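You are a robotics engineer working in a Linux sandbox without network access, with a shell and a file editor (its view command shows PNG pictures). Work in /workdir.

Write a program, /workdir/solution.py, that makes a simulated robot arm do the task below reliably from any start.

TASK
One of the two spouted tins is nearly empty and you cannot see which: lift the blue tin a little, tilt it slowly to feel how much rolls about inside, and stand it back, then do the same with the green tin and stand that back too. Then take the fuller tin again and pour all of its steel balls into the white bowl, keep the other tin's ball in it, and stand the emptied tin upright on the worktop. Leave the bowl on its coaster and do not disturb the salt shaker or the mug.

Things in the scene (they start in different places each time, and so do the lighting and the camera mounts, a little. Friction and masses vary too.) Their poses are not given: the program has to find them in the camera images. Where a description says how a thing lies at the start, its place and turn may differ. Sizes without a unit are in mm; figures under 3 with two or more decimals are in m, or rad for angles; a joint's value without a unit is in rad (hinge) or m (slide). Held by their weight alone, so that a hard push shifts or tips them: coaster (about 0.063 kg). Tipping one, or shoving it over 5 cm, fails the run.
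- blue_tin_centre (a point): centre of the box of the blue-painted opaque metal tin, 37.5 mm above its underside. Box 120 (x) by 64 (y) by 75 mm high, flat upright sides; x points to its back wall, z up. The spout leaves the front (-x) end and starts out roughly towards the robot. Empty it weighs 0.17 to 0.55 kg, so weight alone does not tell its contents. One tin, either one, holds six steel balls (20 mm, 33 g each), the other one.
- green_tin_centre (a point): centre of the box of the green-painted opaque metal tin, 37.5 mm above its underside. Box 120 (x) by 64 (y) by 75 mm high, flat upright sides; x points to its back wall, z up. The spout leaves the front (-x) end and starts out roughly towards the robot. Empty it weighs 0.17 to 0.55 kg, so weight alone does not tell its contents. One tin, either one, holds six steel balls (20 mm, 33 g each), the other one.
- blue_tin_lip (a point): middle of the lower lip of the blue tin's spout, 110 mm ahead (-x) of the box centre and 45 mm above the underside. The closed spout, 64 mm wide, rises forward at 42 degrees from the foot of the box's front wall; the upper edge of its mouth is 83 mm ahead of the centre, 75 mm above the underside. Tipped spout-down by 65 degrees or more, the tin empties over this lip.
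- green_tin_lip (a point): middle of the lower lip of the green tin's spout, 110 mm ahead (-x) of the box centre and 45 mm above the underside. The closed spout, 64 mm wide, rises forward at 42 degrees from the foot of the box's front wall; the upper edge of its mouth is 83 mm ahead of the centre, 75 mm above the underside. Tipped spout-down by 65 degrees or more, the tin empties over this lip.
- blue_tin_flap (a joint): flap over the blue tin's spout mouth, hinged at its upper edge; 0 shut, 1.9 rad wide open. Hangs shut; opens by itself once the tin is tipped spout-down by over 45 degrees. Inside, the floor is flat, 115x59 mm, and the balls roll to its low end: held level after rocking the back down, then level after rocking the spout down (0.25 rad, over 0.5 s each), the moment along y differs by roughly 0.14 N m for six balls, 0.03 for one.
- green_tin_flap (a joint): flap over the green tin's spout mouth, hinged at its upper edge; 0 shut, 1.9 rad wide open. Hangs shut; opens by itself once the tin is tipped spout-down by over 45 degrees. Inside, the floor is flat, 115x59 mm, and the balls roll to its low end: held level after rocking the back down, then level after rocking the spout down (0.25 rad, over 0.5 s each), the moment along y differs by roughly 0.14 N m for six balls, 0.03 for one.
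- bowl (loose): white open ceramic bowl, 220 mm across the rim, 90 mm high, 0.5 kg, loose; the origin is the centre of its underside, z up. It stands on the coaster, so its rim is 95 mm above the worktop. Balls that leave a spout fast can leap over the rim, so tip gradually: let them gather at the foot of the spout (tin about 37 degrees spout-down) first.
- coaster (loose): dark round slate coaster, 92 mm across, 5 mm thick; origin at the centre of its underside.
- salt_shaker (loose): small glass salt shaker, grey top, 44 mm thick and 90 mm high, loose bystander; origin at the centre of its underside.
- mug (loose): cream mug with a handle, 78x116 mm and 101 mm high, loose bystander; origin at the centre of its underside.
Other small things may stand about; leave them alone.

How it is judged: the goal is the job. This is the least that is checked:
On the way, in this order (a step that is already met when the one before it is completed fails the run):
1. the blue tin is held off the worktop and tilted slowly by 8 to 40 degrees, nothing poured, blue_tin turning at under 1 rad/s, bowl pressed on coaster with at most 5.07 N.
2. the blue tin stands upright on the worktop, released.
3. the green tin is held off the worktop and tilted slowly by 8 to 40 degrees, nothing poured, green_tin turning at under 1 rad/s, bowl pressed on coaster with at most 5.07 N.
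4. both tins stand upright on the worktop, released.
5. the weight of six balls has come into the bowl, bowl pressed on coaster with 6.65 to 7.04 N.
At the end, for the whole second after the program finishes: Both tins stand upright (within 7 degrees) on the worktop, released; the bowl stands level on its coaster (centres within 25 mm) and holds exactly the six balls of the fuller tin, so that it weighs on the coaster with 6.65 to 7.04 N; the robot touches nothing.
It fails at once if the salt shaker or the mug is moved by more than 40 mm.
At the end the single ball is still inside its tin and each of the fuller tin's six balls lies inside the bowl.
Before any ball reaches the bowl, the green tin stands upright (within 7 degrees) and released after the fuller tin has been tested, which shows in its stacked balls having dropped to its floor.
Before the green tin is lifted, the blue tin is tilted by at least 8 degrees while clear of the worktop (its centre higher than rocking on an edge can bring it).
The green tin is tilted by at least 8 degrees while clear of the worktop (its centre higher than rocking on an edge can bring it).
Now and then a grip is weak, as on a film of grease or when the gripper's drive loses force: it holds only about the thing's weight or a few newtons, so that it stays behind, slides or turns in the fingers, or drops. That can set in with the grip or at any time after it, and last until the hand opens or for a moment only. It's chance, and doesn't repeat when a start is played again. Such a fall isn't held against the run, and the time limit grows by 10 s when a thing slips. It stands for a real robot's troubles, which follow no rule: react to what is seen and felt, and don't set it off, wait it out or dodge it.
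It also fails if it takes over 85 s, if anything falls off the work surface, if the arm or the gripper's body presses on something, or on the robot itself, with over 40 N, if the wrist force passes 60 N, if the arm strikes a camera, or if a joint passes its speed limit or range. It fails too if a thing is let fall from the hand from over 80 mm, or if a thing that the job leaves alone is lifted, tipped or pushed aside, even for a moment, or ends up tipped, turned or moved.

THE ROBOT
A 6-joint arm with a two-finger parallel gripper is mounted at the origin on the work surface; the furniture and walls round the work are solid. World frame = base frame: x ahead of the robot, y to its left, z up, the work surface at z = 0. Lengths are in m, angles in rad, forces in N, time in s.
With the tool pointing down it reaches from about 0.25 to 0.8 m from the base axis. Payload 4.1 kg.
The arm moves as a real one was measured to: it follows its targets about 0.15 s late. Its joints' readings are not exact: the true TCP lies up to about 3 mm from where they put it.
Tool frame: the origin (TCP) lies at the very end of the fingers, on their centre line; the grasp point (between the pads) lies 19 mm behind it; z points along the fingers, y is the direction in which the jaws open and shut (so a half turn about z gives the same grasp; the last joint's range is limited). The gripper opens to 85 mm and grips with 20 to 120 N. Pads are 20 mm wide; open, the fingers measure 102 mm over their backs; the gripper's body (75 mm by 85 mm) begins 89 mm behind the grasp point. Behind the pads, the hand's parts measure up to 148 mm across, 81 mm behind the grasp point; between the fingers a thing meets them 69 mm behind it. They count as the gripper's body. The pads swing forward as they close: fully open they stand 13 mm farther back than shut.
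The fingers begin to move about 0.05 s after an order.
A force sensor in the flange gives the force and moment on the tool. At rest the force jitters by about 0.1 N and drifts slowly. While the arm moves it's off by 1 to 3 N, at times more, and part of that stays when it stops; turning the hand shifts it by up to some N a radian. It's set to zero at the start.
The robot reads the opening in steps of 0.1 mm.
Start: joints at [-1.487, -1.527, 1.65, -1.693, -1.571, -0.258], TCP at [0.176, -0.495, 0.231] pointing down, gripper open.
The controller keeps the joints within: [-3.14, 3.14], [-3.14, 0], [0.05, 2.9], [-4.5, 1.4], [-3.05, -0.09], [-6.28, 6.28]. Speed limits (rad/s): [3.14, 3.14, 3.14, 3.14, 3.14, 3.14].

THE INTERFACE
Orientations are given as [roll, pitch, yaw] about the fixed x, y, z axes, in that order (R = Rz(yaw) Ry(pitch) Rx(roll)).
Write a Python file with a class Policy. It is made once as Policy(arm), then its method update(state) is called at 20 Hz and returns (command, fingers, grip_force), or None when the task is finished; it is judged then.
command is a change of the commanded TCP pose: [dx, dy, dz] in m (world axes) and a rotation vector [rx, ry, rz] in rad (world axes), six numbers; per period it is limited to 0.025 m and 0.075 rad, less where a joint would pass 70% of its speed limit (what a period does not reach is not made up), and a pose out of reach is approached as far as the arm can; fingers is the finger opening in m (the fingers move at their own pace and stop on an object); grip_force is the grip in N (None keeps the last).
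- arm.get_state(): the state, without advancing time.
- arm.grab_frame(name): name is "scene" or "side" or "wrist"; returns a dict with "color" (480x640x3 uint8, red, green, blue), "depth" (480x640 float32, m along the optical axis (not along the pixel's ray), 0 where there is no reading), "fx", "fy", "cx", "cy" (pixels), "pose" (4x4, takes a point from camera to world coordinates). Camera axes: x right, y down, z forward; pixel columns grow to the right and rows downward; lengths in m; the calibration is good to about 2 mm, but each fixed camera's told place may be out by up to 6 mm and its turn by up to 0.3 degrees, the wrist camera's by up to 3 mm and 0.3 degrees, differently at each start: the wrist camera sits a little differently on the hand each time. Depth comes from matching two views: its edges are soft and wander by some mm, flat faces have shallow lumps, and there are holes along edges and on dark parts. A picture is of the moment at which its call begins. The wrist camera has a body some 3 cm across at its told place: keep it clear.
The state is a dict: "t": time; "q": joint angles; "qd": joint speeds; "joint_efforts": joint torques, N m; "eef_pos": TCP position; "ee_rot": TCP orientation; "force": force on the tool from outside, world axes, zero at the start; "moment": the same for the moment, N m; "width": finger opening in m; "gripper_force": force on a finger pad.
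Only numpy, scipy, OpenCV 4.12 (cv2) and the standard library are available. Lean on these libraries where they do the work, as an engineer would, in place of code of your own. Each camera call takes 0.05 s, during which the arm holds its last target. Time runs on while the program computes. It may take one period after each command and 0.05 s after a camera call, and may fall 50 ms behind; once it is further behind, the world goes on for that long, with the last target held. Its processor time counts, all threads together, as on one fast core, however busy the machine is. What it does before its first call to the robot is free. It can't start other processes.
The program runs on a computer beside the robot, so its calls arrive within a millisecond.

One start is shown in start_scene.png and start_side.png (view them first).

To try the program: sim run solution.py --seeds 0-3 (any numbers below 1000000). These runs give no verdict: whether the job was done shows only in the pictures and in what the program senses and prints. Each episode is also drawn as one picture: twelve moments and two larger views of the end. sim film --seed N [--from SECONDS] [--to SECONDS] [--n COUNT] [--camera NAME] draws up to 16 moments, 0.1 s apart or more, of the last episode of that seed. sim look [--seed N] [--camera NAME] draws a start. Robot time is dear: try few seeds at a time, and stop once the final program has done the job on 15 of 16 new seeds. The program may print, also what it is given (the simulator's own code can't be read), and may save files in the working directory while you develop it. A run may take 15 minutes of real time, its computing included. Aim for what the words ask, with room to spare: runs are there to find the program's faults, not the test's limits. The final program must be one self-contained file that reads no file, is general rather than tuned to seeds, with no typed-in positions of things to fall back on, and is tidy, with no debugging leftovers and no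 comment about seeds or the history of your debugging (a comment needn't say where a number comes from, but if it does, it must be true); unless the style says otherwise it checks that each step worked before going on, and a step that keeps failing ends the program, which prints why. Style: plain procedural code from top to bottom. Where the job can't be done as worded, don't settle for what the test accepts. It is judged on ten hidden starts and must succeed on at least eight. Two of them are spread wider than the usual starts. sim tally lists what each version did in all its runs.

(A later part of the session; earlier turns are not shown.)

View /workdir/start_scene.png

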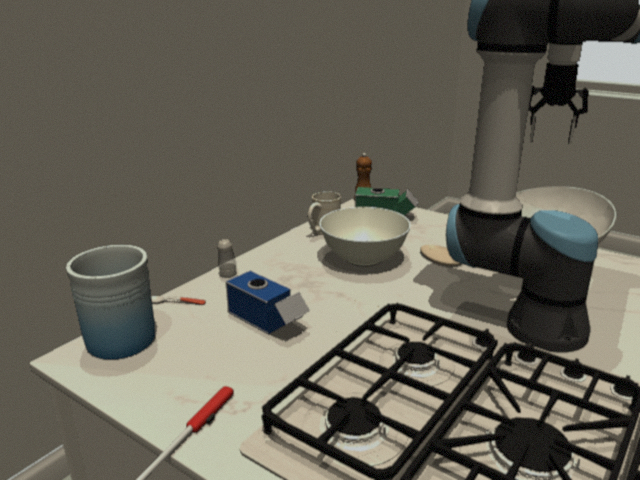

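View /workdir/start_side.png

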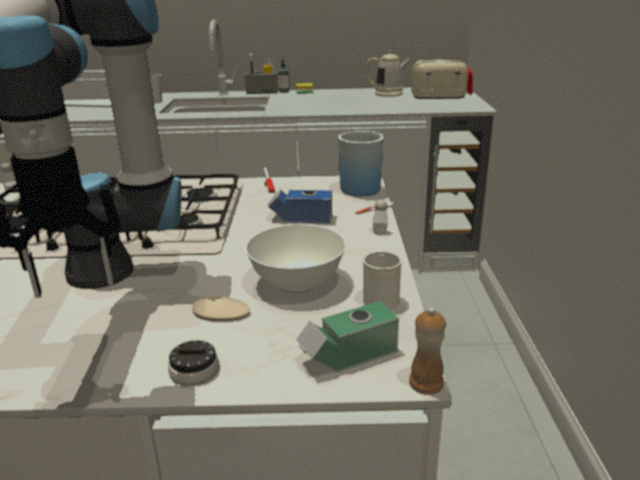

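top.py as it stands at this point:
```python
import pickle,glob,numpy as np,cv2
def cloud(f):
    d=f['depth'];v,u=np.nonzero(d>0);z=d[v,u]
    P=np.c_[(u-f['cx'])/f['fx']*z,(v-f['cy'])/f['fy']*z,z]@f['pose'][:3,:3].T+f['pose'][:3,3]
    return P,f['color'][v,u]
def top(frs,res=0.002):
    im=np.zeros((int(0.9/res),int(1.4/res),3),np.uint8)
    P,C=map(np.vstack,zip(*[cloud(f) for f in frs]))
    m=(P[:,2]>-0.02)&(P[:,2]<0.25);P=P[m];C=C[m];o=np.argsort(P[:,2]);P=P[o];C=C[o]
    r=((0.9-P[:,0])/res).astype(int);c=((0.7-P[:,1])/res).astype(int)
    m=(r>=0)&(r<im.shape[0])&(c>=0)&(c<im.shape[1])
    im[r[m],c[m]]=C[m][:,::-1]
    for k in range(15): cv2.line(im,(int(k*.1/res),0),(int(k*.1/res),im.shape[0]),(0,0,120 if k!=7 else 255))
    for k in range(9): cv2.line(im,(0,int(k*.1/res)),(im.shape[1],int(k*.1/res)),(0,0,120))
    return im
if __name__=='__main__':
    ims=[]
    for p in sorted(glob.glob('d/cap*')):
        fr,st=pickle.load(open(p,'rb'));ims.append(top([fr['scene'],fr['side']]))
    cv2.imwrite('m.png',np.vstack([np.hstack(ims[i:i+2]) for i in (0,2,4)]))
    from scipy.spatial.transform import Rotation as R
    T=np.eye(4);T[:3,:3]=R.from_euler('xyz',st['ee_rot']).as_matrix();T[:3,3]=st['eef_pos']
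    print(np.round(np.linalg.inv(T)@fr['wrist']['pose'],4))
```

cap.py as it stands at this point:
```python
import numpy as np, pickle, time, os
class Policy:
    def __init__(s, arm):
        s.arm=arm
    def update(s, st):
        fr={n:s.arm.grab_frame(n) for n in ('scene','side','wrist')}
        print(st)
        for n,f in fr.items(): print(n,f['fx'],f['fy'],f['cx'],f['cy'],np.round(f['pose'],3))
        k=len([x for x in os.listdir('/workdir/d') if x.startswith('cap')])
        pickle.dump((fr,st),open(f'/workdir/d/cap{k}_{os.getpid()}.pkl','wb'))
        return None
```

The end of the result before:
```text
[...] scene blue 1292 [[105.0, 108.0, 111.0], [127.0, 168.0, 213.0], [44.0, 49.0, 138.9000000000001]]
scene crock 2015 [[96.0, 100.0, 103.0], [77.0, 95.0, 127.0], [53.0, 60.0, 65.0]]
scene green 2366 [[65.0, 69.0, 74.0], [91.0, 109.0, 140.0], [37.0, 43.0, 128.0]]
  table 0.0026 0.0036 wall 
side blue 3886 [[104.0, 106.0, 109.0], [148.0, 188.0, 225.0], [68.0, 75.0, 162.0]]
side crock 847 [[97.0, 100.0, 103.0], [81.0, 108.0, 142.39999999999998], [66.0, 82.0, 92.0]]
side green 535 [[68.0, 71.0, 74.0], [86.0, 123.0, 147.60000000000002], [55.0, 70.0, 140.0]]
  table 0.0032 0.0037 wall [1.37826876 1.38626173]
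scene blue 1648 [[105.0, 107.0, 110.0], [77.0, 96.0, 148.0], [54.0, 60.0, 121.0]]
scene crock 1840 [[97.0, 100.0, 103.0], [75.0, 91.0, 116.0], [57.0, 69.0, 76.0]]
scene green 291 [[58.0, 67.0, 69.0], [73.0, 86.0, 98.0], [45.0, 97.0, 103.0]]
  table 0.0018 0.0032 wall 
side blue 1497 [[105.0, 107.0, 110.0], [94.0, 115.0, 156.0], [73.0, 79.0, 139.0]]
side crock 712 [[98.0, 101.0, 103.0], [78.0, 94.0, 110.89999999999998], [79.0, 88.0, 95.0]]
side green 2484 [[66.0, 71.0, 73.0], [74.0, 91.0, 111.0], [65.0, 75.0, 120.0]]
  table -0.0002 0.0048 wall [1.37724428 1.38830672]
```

```bash
cd /workdir; cat > exp.py <<'E'
import numpy as np, cv2, pickle, os, time
from scipy.spatial.transform import Rotation as Rot
from scipy import ndimage
DT=0.05
DOWN=Rot.from_euler('x',np.pi)
HUE={'blue':(103,120),'green':(55,85)}
def cloud(f):
    d=f['depth'];v,u=np.nonzero(d>0);z=d[v,u]
    P=np.c_[(u-f['cx'])/f['fx']*z,(v-f['cy'])/f['fy']*z,z]@f['pose'][:3,:3].T+f['pose'][:3,3]
    return P,cv2.cvtColor(f['color'],cv2.COLOR_RGB2HSV)[v,u]
def coarse(P,H,c):
    m=(H[:,0]>=HUE[c][0])&(H[:,0]<=HUE[c][1])&(H[:,1]>75)&(P[:,2]>.055)&(P[:,2]<.09)&(P[:,0]>.25)&(P[:,0]<.8)&(abs(P[:,1])<.6)
    Q=P[m,:2];ij=((Q-[0,-1])/.01).astype(int);g=np.zeros((100,200));np.add.at(g,tuple(ij.T),1)
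    l,n=ndimage.label(g>=2);k=np.argmax(ndimage.sum(g>=2,l,range(1,n+1)))+1
    Q=Q[l[tuple(ij.T)]==k];(x,y),(w,h),a=cv2.minAreaRect((Q*1000).astype('f4'))
    a=np.radians(a if w>h else a+90);a=(a+np.pi/2)%np.pi-np.pi/2
    print(c,x,y,w,h,a)
    return np.array([x,y])/1000+.015*np.array([np.cos(a),np.sin(a)]),a
class Policy:
    def __init__(s,arm):
        s.arm=arm;s.log=[];s.fr=[];s.g=s.run();s.w=.085;s.tag=''
    def update(s,st):
        s.st=st;s.log.append((s.tag,st))
        try: c=next(s.g)
        except StopIteration:
            pickle.dump((s.log,s.fr),open(f'/workdir/d/exp.pkl','wb'));return None
        return c,s.w,90
    def snap(s,n='wrist'):
        f=s.arm.grab_frame(n);s.fr.append((s.tag,n,f,s.st));return f
    def move(s,p,R,T):
        p0,R0=s.p,s.R;rv=(R*R0.inv()).as_rotvec();n=int(T/DT)
        for i in range(1,n+1):
            u=(1-np.cos(np.pi*i/n))/2;pp=p0+(p-p0)*u;RR=Rot.from_rotvec(rv*u)*R0
            c=np.r_[pp-s.p,(RR*s.R.inv()).as_rotvec()];s.p,s.R=pp,RR
            yield c
    def wait(s,T):
        for i in range(int(T/DT)): yield np.zeros(6)
    def run(s):
        s.p=s.st['eef_pos'].copy();s.R=Rot.from_euler('xyz',s.st['ee_rot'])
        P,H=map(np.vstack,zip(*[cloud(s.snap(n)) for n in('scene','side')]))
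        T={c:coarse(P,H,c) for c in HUE}
        for c in HUE:
            xy,a=T[c];R=Rot.from_euler('z',a)*DOWN
            s.tag=c+' go';yield from s.move(np.r_[xy,.2],R,3.5);yield from s.wait(.4)
            print('err',s.st['eef_pos']-s.p)
            f=s.snap();P,H=cloud(f)
            m=(H[:,0]>=HUE[c][0]-3)&(H[:,0]<=HUE[c][1])&(H[:,1]>70)&(abs(P[:,2]-.075)<.008)&(np.linalg.norm(P[:,:2]-xy,axis=1)<.1)
            (x,y),(w,h),a=cv2.minAreaRect((P[m,:2]*1000).astype('f4'));a=np.radians(a if w>h else a+90);a=(a+np.pi/2)%np.pi-np.pi/2
            print('fine',x,y,w,h,a,np.median(P[m,2]))
            xy=np.array([x,y])/1000+(max(w,h)/2000-.065)*np.array([np.cos(a),np.sin(a)]);Y=Rot.from_euler('z',a);R=Y*DOWN
            yield from s.move(np.r_[xy,.11],R,1);yield from s.wait(.3);s.snap();s.snap('side');s.snap('scene')
            s.tag=c+' down';yield from s.move(np.r_[xy,.03],R,1.2);yield from s.wait(.3);s.snap()
            s.tag=c+' grip';s.w=0;yield from s.wait(1);s.snap()
            s.tag=c+' lift';yield from s.move(np.r_[xy,.065],R,.8);yield from s.wait(.5);s.snap()
            for k,t in enumerate((-.3,.3,0,-.3,0,.3,0)):
                s.tag=c+f' rock{k}'
                Rt=Y*Rot.from_euler('y',t)
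                yield from s.move(np.r_[xy,.084]+Rt.apply([0,0,-.019]),Rt*DOWN,1.6 if k==1 else .9)
                s.tag=c+f' hold{k}';yield from s.wait(.9)
            s.snap()
            s.tag=c+' put';yield from s.move(np.r_[xy,.035],R,.7);yield from s.move(np.r_[xy,.029],R,1);yield from s.wait(.4)
            s.tag=c+' open';s.w=.085;yield from s.wait(.7)
            s.tag=c+' up';yield from s.move(np.r_[xy,.2],R,1.2)
E
sim run exp.py --seeds 3
```

```text
seed 3: ran (54.2 s)
  peaks (forces smoothed over 0.04 s; joint_speed as a share of its limit): {'wrist_N': 23.6, 'joint_speed': 0.27}
  printed:
    blue 551.4407348632812 -382.45684814453125 158.6790771484375 96.89081573486328 0.4095679102279359
    green 501.91949462890625 300.0125732421875 170.67401123046875 99.82220458984375 0.1840319713993117
    err [-3.25724311e-05 -6.61209971e-06 -6.46609079e-06]
    fine 551.0619506835938 -377.4775695800781 145.80804443359375 65.70018768310547 0.39150335565879213 0.07758181271531794
    err [-1.47077295e-05 -1.16555390e-05 -1.16650879e-05]
    fine 494.40570068359375 310.072021484375 146.81277465820312 64.9488525390625 0.19515824231474244 0.07737995865144418
seed 3 drawn, picture: /workdir/pics/film_7_3.png
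1 run
```

```bash
cd /workdir; cat > an.py <<'E'
import pickle,numpy as np,cv2
from scipy.spatial.transform import Rotation as Rot
log,fr=pickle.load(open('d/exp.pkl','rb'))
np.set_printoptions(precision=3,suppress=True,linewidth=200)
import itertools
for tag,g in itertools.groupby(log,lambda x:x[0]):
    g=[x[1] for x in g];F=np.array([s['force'] for s in g]);M=np.array([s['moment'] for s in g]);R=Rot.from_euler('xyz',g[-1]['ee_rot'])
    y=-R.as_matrix()[:,1]
    print(tag,round(g[-1]['t'],2),'F',F[-6:].mean(0),'M',M[-6:].mean(0),'My %.3f'%(M[-6:].mean(0)@y),'Fx %.2f'%(F[-6:].mean(0)@R.as_matrix()[:,0]),g[-1]['width'],g[-1]['gripper_force'])
    if 'hold' in tag and tag[-1] in '24' or tag[-5:] in('rock3','rock5'): print('    ',M@y)
    if tag.endswith(('put','grip','lift')): print('    ',F[:,2],np.array([s['eef_pos'][2] for s in g])*1000 if 'grip' not in tag else np.array([(s['width']*1000,s['gripper_force']) for s in g]).T)
ims=[]
for tag,n,f,st in fr[2:10]:
    ims.append(f['color'][...,::-1])
    if n=='wrist' and len(ims)<11: ims.append(cv2.applyColorMap(np.clip(f['depth']/0.45*255,0,255).astype('u1'),cv2.COLORMAP_TURBO))
ims=ims[:12]
cv2.imwrite('m.png',np.vstack([np.hstack(ims[i:i+3]) for i in (0,3,6,9)]))
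E
python3 an.py
```

View /workdir/m.png

```text
 0.0 F [0. 0. 0.] M [-0.005  0.001  0.004] My -0.005 Fx 0.00 0.085412 0.0
blue go 5.3 F [-1.925 -0.311 -0.492] M [-0.005  0.027  0.001] My 0.026 Fx -1.90 0.08501900000000001 0.0
blue down 6.85 F [-2.047 -0.098  0.052] M [-0.004  0.022  0.001] My 0.021 Fx -1.93 0.08501900000000001 0.0
blue grip 7.9 F [-2.655 -0.162  7.988] M [0.323 0.317 0.026] My 0.170 Fx -2.51 0.061046 98.39496374130249
     [-0.11  -0.119  0.034  2.611  7.75   8.125  7.965  8.059  7.954  7.908  8.122  8.044  7.826  8.159  8.056  8.024  7.98   7.853  7.959  8.054] [[85.019 78.993 71.657 64.19  61.046 61.046 61.046 61.046 61.046 61.046 61.046 61.046 61.046 61.046 61.046 61.046 61.046 61.046 61.046 61.046]
 [ 0.     0.     0.     1.976 98.603 98.379 98.376 98.377 98.377 98.392 98.396 98.396 98.396 98.395 98.396 98.396 98.395 98.395 98.395 98.395]]
blue lift 9.25 F [-1.981 -0.149 -7.52 ] M [ 0.015 -0.028 -0.003] My -0.031 Fx -1.88 0.060915000000000004 98.42367097735405
     [ 7.976  5.619 -0.314 -6.279 -8.008 -7.818 -6.919 -7.408 -7.177 -7.467 -7.334 -7.501 -7.03  -6.689 -6.932 -7.14  -6.868 -7.082 -7.45  -7.139 -7.528 -7.618 -7.383 -7.377 -7.785 -7.427] [30.852 30.886 30.948 31.119 31.692 33.147 35.286 37.892 40.82  43.977 47.239 50.488 53.601 56.442 58.907 60.911 62.348 63.275 63.772 64.019 64.142 64.186 64.223 64.245 64.24  64.251]
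blue rock0 10.2 F [-2.19  -0.382 -7.523] M [-0.304  0.742 -0.001] My 0.802 Fx -4.13 0.060915000000000004 98.55928737670183
blue hold0 11.1 F [-2.158 -0.276 -7.634] M [-0.372  0.928  0.003] My 1.000 Fx -4.26 0.060915000000000004 98.56359869241714
blue rock1 12.7 F [-1.875 -0.377 -7.013] M [ 0.317 -0.845  0.004] My -0.902 Fx 0.16 0.060915000000000004 98.63178346306086
blue hold1 13.6 F [-2.085 -0.131 -6.866] M [ 0.394 -0.965 -0.   ] My -1.042 Fx 0.14 0.060915000000000004 98.65963116288185
blue rock2 14.5 F [-2.136 -0.265 -7.136] M [ 0.068 -0.178 -0.   ] My -0.191 Fx -1.90 0.060915000000000004 98.5825576633215
blue hold2 15.4 F [-2.377 -0.173 -7.157] M [-0.017  0.051  0.   ] My 0.054 Fx -2.26 0.060915000000000004 98.58817800879478
     [0.021 0.043 0.052 0.046 0.045 0.064 0.054 0.05  0.053 0.049 0.047 0.052 0.053 0.055 0.053 0.048 0.056 0.056]
blue rock3 16.3 F [-2.05  -0.261 -7.356] M [-0.317  0.763 -0.003] My 0.827 Fx -3.92 0.060915000000000004 98.90172209590673
     [0.053 0.047 0.049 0.055 0.065 0.111 0.163 0.24  0.319 0.4   0.47  0.552 0.619 0.679 0.751 1.064 0.871 0.976]
blue hold3 17.2 F [-2.196 -0.189 -7.235] M [-0.379  0.901  0.006] My 0.978 Fx -4.14 0.060915000000000004 99.14140921086073
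blue rock4 18.1 F [-2.125 -0.135 -6.956] M [-0.06   0.115  0.002] My 0.130 Fx -2.18 0.060915000000000004 99.13047630339861
blue hold4 19.0 F [-1.529 -0.636 -6.833] M [ 0.01  -0.06   0.001] My -0.059 Fx -1.65 0.060915000000000004 99.0644096955657
     [-0.08  -0.106 -0.082 -0.204 -0.108 -0.089 -0.09  -0.082 -0.08  -0.077 -0.063 -0.064 -0.069 -0.064 -0.054 -0.055 -0.062 -0.053]
blue rock5 19.9 F [-1.233 -0.052 -6.444] M [ 0.34  -0.814 -0.002] My -0.883 Fx 0.64 0.060915000000000004 99.11550264805555
     [-0.056 -0.048 -0.046 -0.043 -0.071 -0.114 -0.158 -0.21  -0.275 -0.35  -0.449 -0.518 -0.605 -0.969 -0.9   -0.871 -0.951 -0.999]
blue hold5 20.8 F [-2.286 -0.11  -6.573] M [ 0.397 -0.965  0.001] My -1.044 Fx -0.11 0.060915000000000004 99.13439802825451
blue rock6 21.7 F [-2.26  -0.071 -6.652] M [ 0.076 -0.192  0.014] My -0.206 Fx -1.95 0.060915000000000004 99.07309602946043
blue hold6 22.6 F [-1.868 -0.17  -6.746] M [-0.013  0.029  0.005] My 0.032 Fx -1.79 0.060915000000000004 99.05492462217808
blue put 24.7 F [-7.288  4.112 20.887] M [1.877 1.779 0.044] My 0.928 Fx -5.15 0.060915000000000004 102.27940365672112
     [-6.735 -6.512 -6.352 -6.153 -6.013 -5.252 -6.573 -6.224 -6.534 -6.697 -6.562 -6.807 -7.276 -6.932 -7.076 -6.983 -7.006 -6.559 -6.709 -6.462 -6.443 -6.484 -6.418 -6.364 -6.081 -4.422  1.139  4.659
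  7.959 11.509 14.701 17.093 19.037 20.021 20.473 20.687 20.902 20.74  20.991 20.956 21.044] [64.231 64.161 63.836 62.982 61.515 59.417 56.718 53.666 50.399 47.012 43.761 40.85  38.459 36.607 35.464 34.811 34.434 34.162 33.906 33.617 33.284 32.92  32.519 32.118 31.645 31.213 31.051 30.979
 30.907 30.86  30.804 30.784 30.75  30.736 30.723 30.721 30.703 30.713 30.717 30.724 30.727]
blue open 25.35 F [-1.887  0.176 -0.156] M [0.001 0.025 0.005] My 0.022 Fx -1.68 0.08501900000000001 0.0
blue up 26.5 F [-1.529  0.013 -0.288] M [-0.004  0.034  0.003] My 0.033 Fx -1.41 0.08501900000000001 0.0
green go 31.7 F [-1.618  0.074 -0.069] M [0.001 0.016 0.001] My 0.015 Fx -1.57 0.08501900000000001 0.0
green down 33.25 F [-1.733  0.032 -0.017] M [ 0.002  0.012 -0.001] My 0.011 Fx -1.69 0.08501900000000001 0.0
green grip 34.3 F [-2.896 -0.435  8.987] M [-0.233  0.416 -0.017] My 0.453 Fx -2.91 0.061046 98.24174864217639
     [ 0.058 -0.125 -0.109  2.231  7.468  8.888  9.029  9.277  8.964  9.028  8.97   9.008  8.663  9.048  9.128  9.017  8.89   8.925  8.846  9.118] [[85.019 78.993 71.657 64.19  61.046 61.046 61.046 61.046 61.046 61.046 61.046 61.046 61.046 61.046 61.046 61.046 61.046 61.046 61.046 61.046]
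 [ 0.     0.     0.     2.759 98.372 98.242 98.243 98.243 98.243 98.242 98.243 98.242 98.242 98.242 98.242 98.242 98.242 98.242 98.242 98.242]]
green lift 35.65 F [-2.019 -0.09  -5.424] M [ 0.005 -0.038 -0.002] My -0.039 Fx -1.99 0.060915000000000004 98.09365186840296
     [ 8.629  5.912 -0.376 -5.784 -5.92  -6.017 -5.618 -5.602 -5.873 -5.807 -5.152 -5.451 -5.482 -5.344 -4.829 -4.838 -5.362 -5.635 -5.259 -5.182 -5.518 -5.269 -5.538 -5.218 -5.492 -5.51 ] [30.739 30.778 30.855 31.048 31.836 33.436 35.592 38.201 41.13  44.27  47.534 50.768 53.879 56.698 59.177 61.167 62.634 63.529 64.037 64.286 64.429 64.474 64.518 64.526 64.525 64.524]
green rock0 36.6 F [-2.034 -0.283 -5.667] M [-0.138  0.689  0.   ] My 0.703 Fx -3.51 0.060915000000000004 98.35120612755418
green hold0 37.5 F [-1.568 -0.049 -5.575] M [-0.167  0.862  0.001] My 0.878 Fx -3.12 0.060915000000000004 98.38543804362416
green rock1 39.1 F [-1.637 -0.027 -4.926] M [ 0.171 -0.857 -0.005] My -0.874 Fx -0.16 0.060915000000000004 98.37484812363982
green hold1 40.0 F [-1.621  0.096 -4.838] M [ 0.184 -0.947 -0.002] My -0.964 Fx -0.07 0.060915000000000004 98.3617346920073
green rock2 40.9 F [-2.283  0.084 -5.022] M [ 0.046 -0.222  0.003] My -0.226 Fx -2.10 0.060915000000000004 98.33862399682403
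green hold2 41.8 F [-1.551 -0.092 -5.357] M [ 0.003 -0.03  -0.   ] My -0.030 Fx -1.53 0.060915000000000004 98.33670867606997
     [-0.031 -0.033 -0.038 -0.007 -0.033 -0.025 -0.026 -0.03  -0.027 -0.025 -0.027 -0.038 -0.028 -0.029 -0.032 -0.029 -0.031 -0.033]
green rock3 42.7 F [-2.044 -0.136 -5.246] M [-0.131  0.685  0.005] My 0.697 Fx -3.38 0.060915000000000004 98.62799149006605
     [-0.027 -0.041 -0.044 -0.025 -0.016  0.038  0.072  0.147  0.214  0.277  0.357  0.44   0.517  0.594  0.656  0.727  0.783  0.905]
green hold3 43.6 F [-1.923 -0.116 -5.471] M [-0.171  0.873 -0.003] My 0.890 Fx -3.43 0.060915000000000004 98.83203450590372
green rock4 44.5 F [-1.55   0.102 -5.231] M [-0.029  0.14   0.001] My 0.143 Fx -1.62 0.060915000000000004 98.82689388468862
green hold4 45.4 F [-1.764  0.084 -5.372] M [ 0.008 -0.059  0.003] My -0.059 Fx -1.71 0.060915000000000004 98.82584502920508
     [-0.053 -0.053 -0.059 -0.057 -0.062 -0.069 -0.062 -0.056 -0.056 -0.062 -0.065 -0.066 -0.058 -0.056 -0.062 -0.052 -0.07  -0.057]
green rock5 46.3 F [-1.645  0.156 -5.053] M [ 0.146 -0.776  0.002] My -0.789 Fx -0.14 0.060915000000000004 98.84588873013854
     [-0.059 -0.053 -0.043 -0.062 -0.083 -0.106 -0.16  -0.224 -0.292 -0.367 -0.444 -0.522 -0.604 -0.683 -0.743 -0.817 -0.859 -1.027]
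green hold5 47.2 F [-1.431 -0.118 -5.048] M [ 0.179 -0.946 -0.003] My -0.963 Fx 0.13 0.060915000000000004 98.84121637791395
green rock6 48.1 F [-1.909 -0.047 -5.178] M [ 0.043 -0.225  0.002] My -0.229 Fx -1.75 0.060915000000000004 98.8181964866817
green hold6 49.0 F [-1.508  0.29  -5.076] M [ 0.008 -0.034  0.001] My -0.035 Fx -1.42 0.060915000000000004 98.81610620766878
green put 51.1 F [-8.201 -2.125 22.472] M [-0.874  1.857 -0.007] My 1.991 Fx -8.38 0.060915000000000004 101.95581195876002
     [-5.093 -4.92  -4.505 -4.236 -3.916 -4.458 -3.952 -3.819 -4.621 -4.32  -4.921 -4.44  -4.904 -5.216 -5.164 -4.788 -4.746 -4.919 -5.032 -4.752 -4.806 -4.758 -4.701 -4.58  -4.94  -4.583 -4.695  3.88
  8.766 12.497 15.965 18.551 20.294 21.725 22.463 22.425 22.657 22.466 22.181 22.61  22.491] [64.535 64.457 64.101 63.254 61.785 59.665 56.964 53.952 50.648 47.288 44.051 41.14  38.773 36.918 35.788 35.14  34.743 34.458 34.193 33.902 33.578 33.209 32.808 32.382 31.947 31.475 31.017 30.853
 30.789 30.754 30.696 30.666 30.649 30.623 30.621 30.608 30.621 30.614 30.615 30.599 30.613]
green open 51.75 F [-1.591  0.12  -0.27 ] M [ 0.003  0.014 -0.   ] My 0.013 Fx -1.54 0.08501900000000001 0.0
green up 52.9 F [-1.203  0.33   0.334] M [-0.     0.014  0.   ] My 0.013 Fx -1.12 0.08501900000000001 0.0
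```

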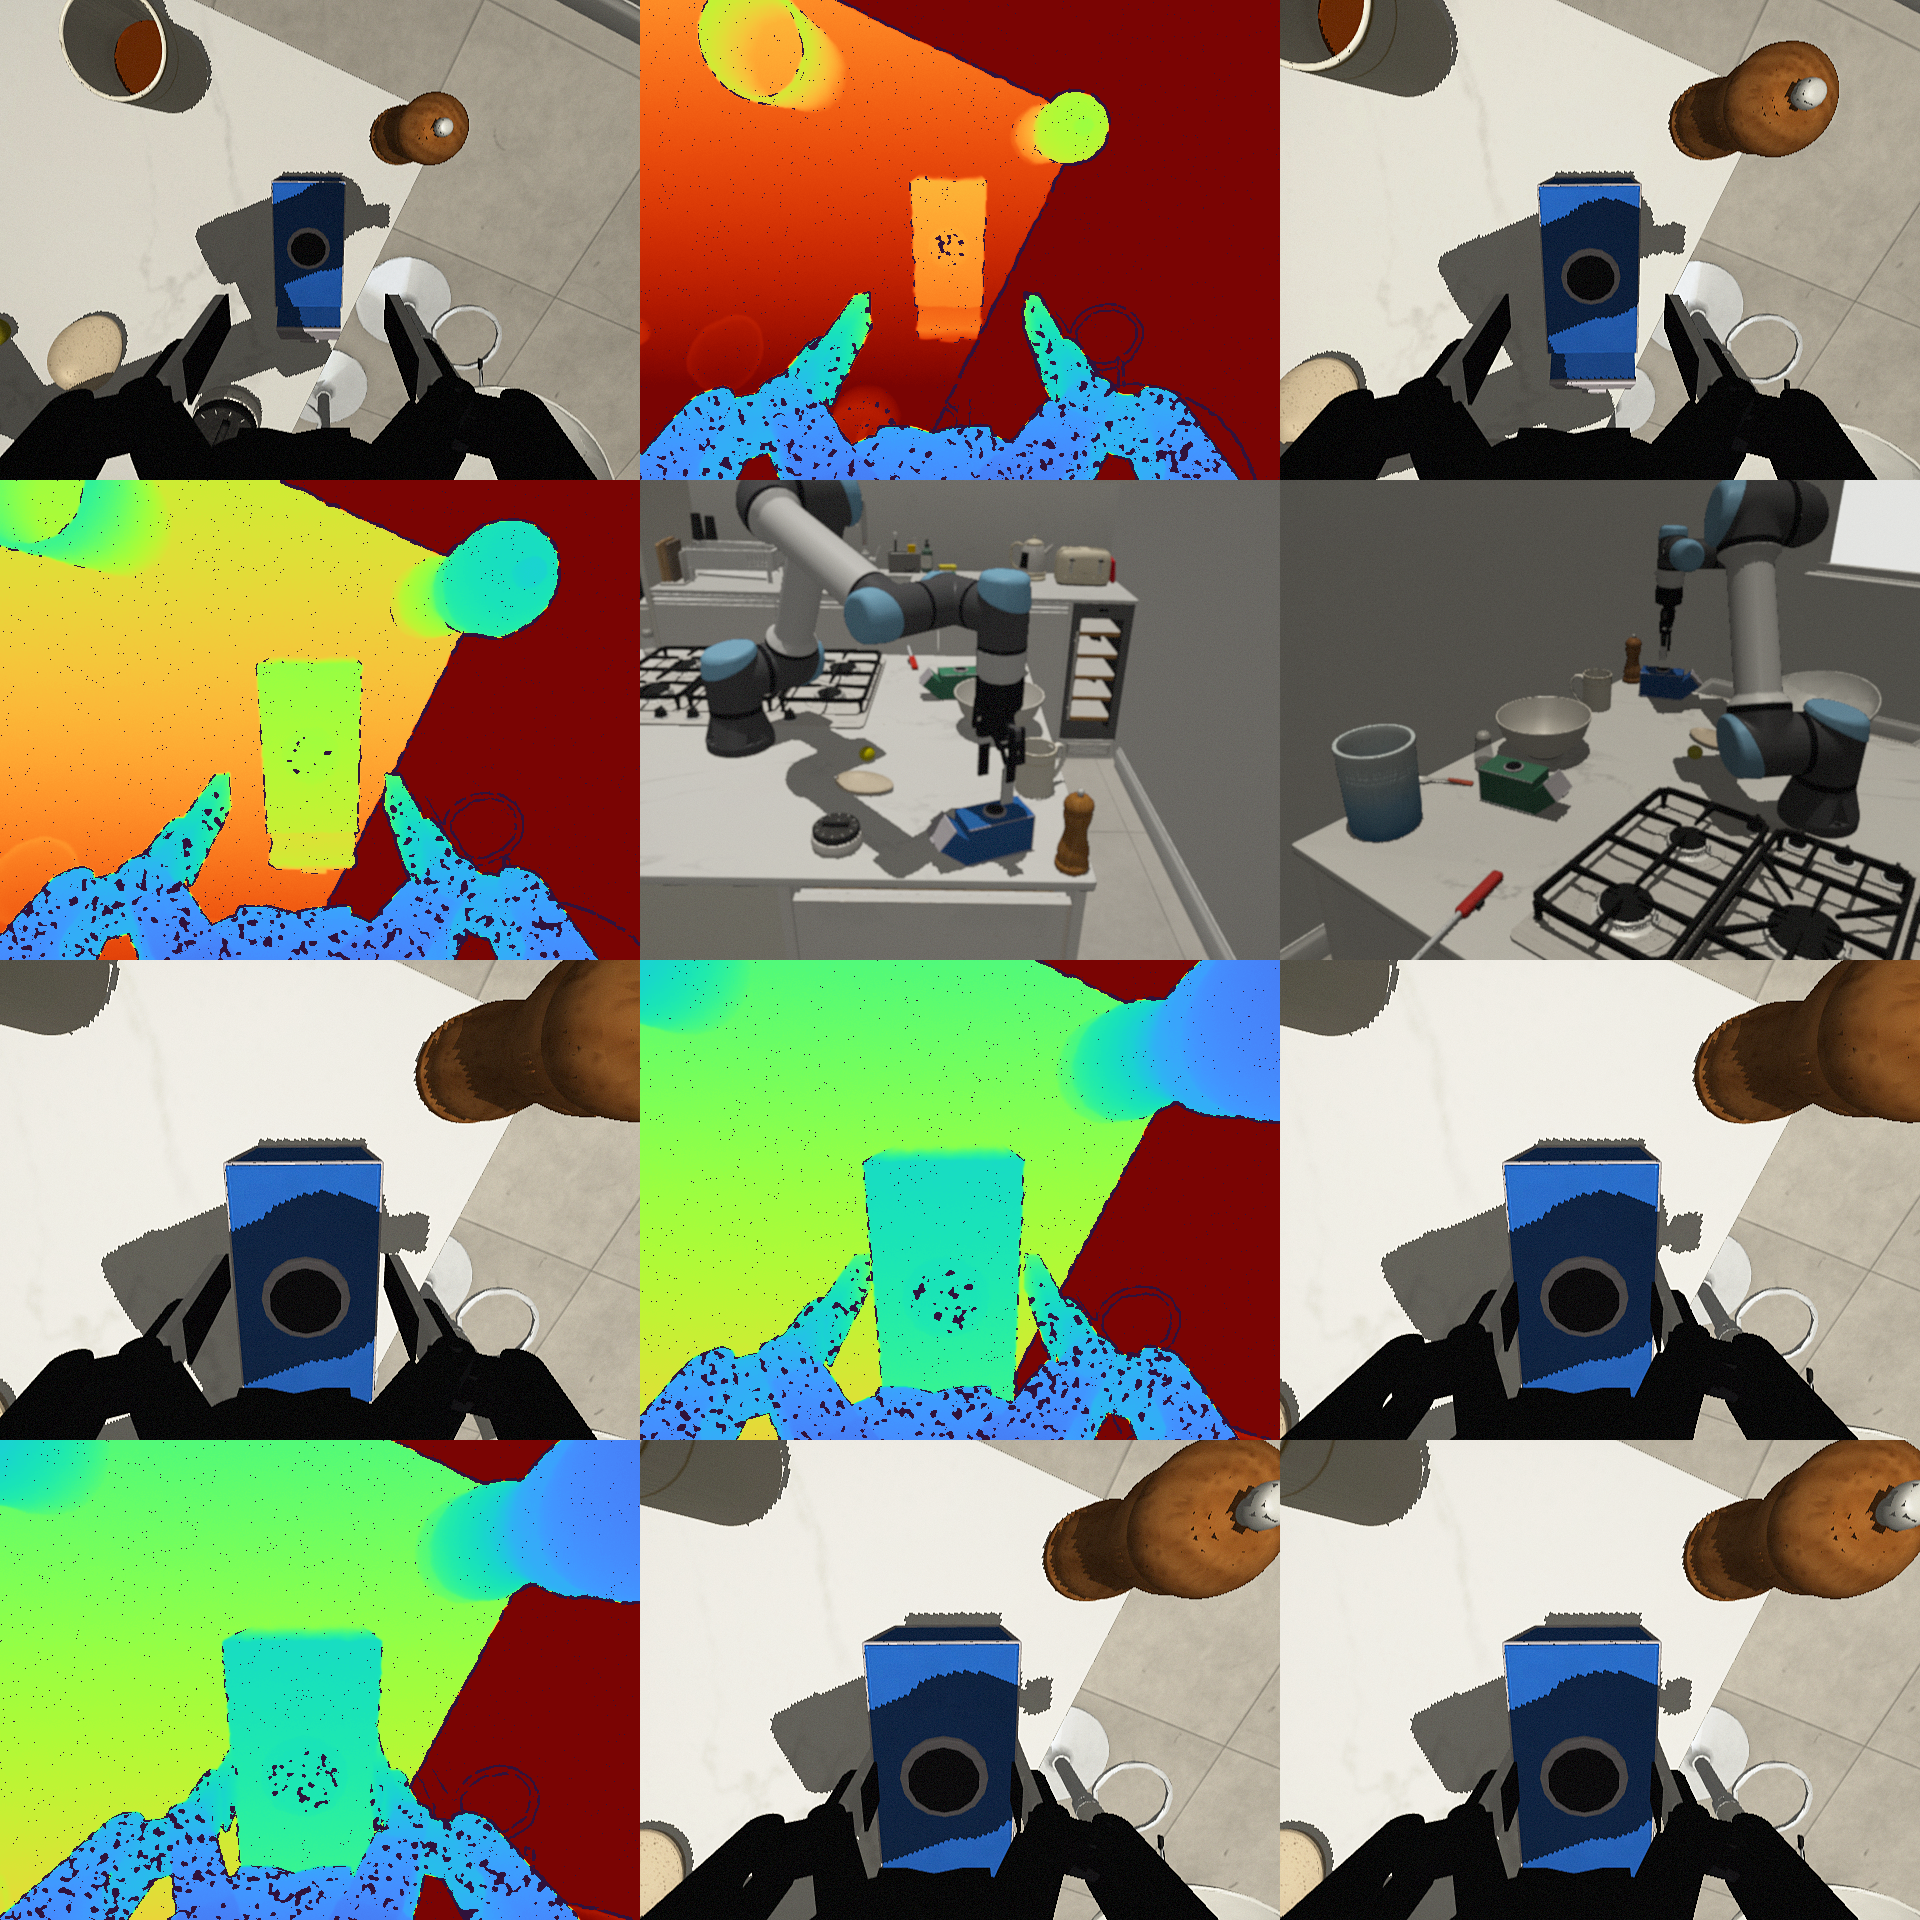

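```bash
cd /workdir; cat > prof.py <<'E'
from top import *
from scipy.spatial.transform import Rotation as R
log,fr=pickle.load(open('d/exp.pkl','rb'))
for i in (2,8):
  tag,n,f,st=fr[i];P,C=cloud(f);Q=(P-st['eef_pos'])@R.from_euler('xyz',st['ee_rot']).as_matrix()
  Q=Q[(C.max(1)<40)&(C[:,2]<25)&(Q[:,2]<0.01)&(abs(Q[:,0])<.045)]
  print(tag)
  for z in range(0,120,10):
    m=(-Q[:,2]*1000>z)&(-Q[:,2]*1000<z+10)
    if m.sum()>5: print(z,np.round(np.percentile(Q[m,1],[.5,99.5])*1000),np.round(np.percentile(Q[m,0],[1,99])*1000))
for i in (2,13):
  P,C=cloud(fr[i][2]); m=(P[:,2]>.11)&(P[:,2]<.19)&(P[:,0]>.62);print(fr[i][0],np.percentile(P[m,2],99.5) if m.any() else 0)
E
python3 prof.py; mkdir -p d/old; time sim run cap.py --seeds 6-17 | grep -c ran; python3 - <<'E'
from top import *
import os
ims=[]
for p in sorted(glob.glob('d/cap*'),key=os.path.getmtime)[6:]:
    fr,st=pickle.load(open(p,'rb'));ims.append(top([fr['scene'],fr['side']])[60:330,20:620])
cv2.imwrite('m.png',np.vstack([np.hstack(ims[i:i+3]) for i in (0,3,6,9)]))
E
```

View /workdir/m.png

```text
blue go
0 [-54.  73.] [-29.   5.]
10 [-56.  62.] [-34.  11.]
20 [-52.  67.] [-25.  11.]
30 [-49.  67.] [-19.  11.]
40 [-70.  63.] [-28.  11.]
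50 [-66.  68.] [-21.  11.]
60 [-91.  73.] [-17.  11.]
70 [-86.  68.] [-34.  11.]
80 [-106.   90.] [-36.  13.]
90 [-82.  73.] [-17.  15.]
100 [-74.  72.] [-9. 17.]
110 [-72.  71.] [-0. 19.]
blue lift
20 [-53.  52.] [-12.  -4.]
30 [-53.  53.] [-37.   1.]
40 [-50.  61.] [-22.  11.]
50 [-43.  43.] [-11.  19.]
60 [-63.  66.] [-12.  11.]
70 [-64.  72.] [-42.  12.]
80 [-69.  64.] [-26.  15.]
90 [-64.  62.] [-11.  14.]
100 [-66.  64.] [-10.  18.]
110 [-65.  64.] [-1. 19.]
blue go 0.15289001395954072
green go 0.18947994592170805
12

real	0m32.749s
user	0m0.048s
sys	0m0.013s
```

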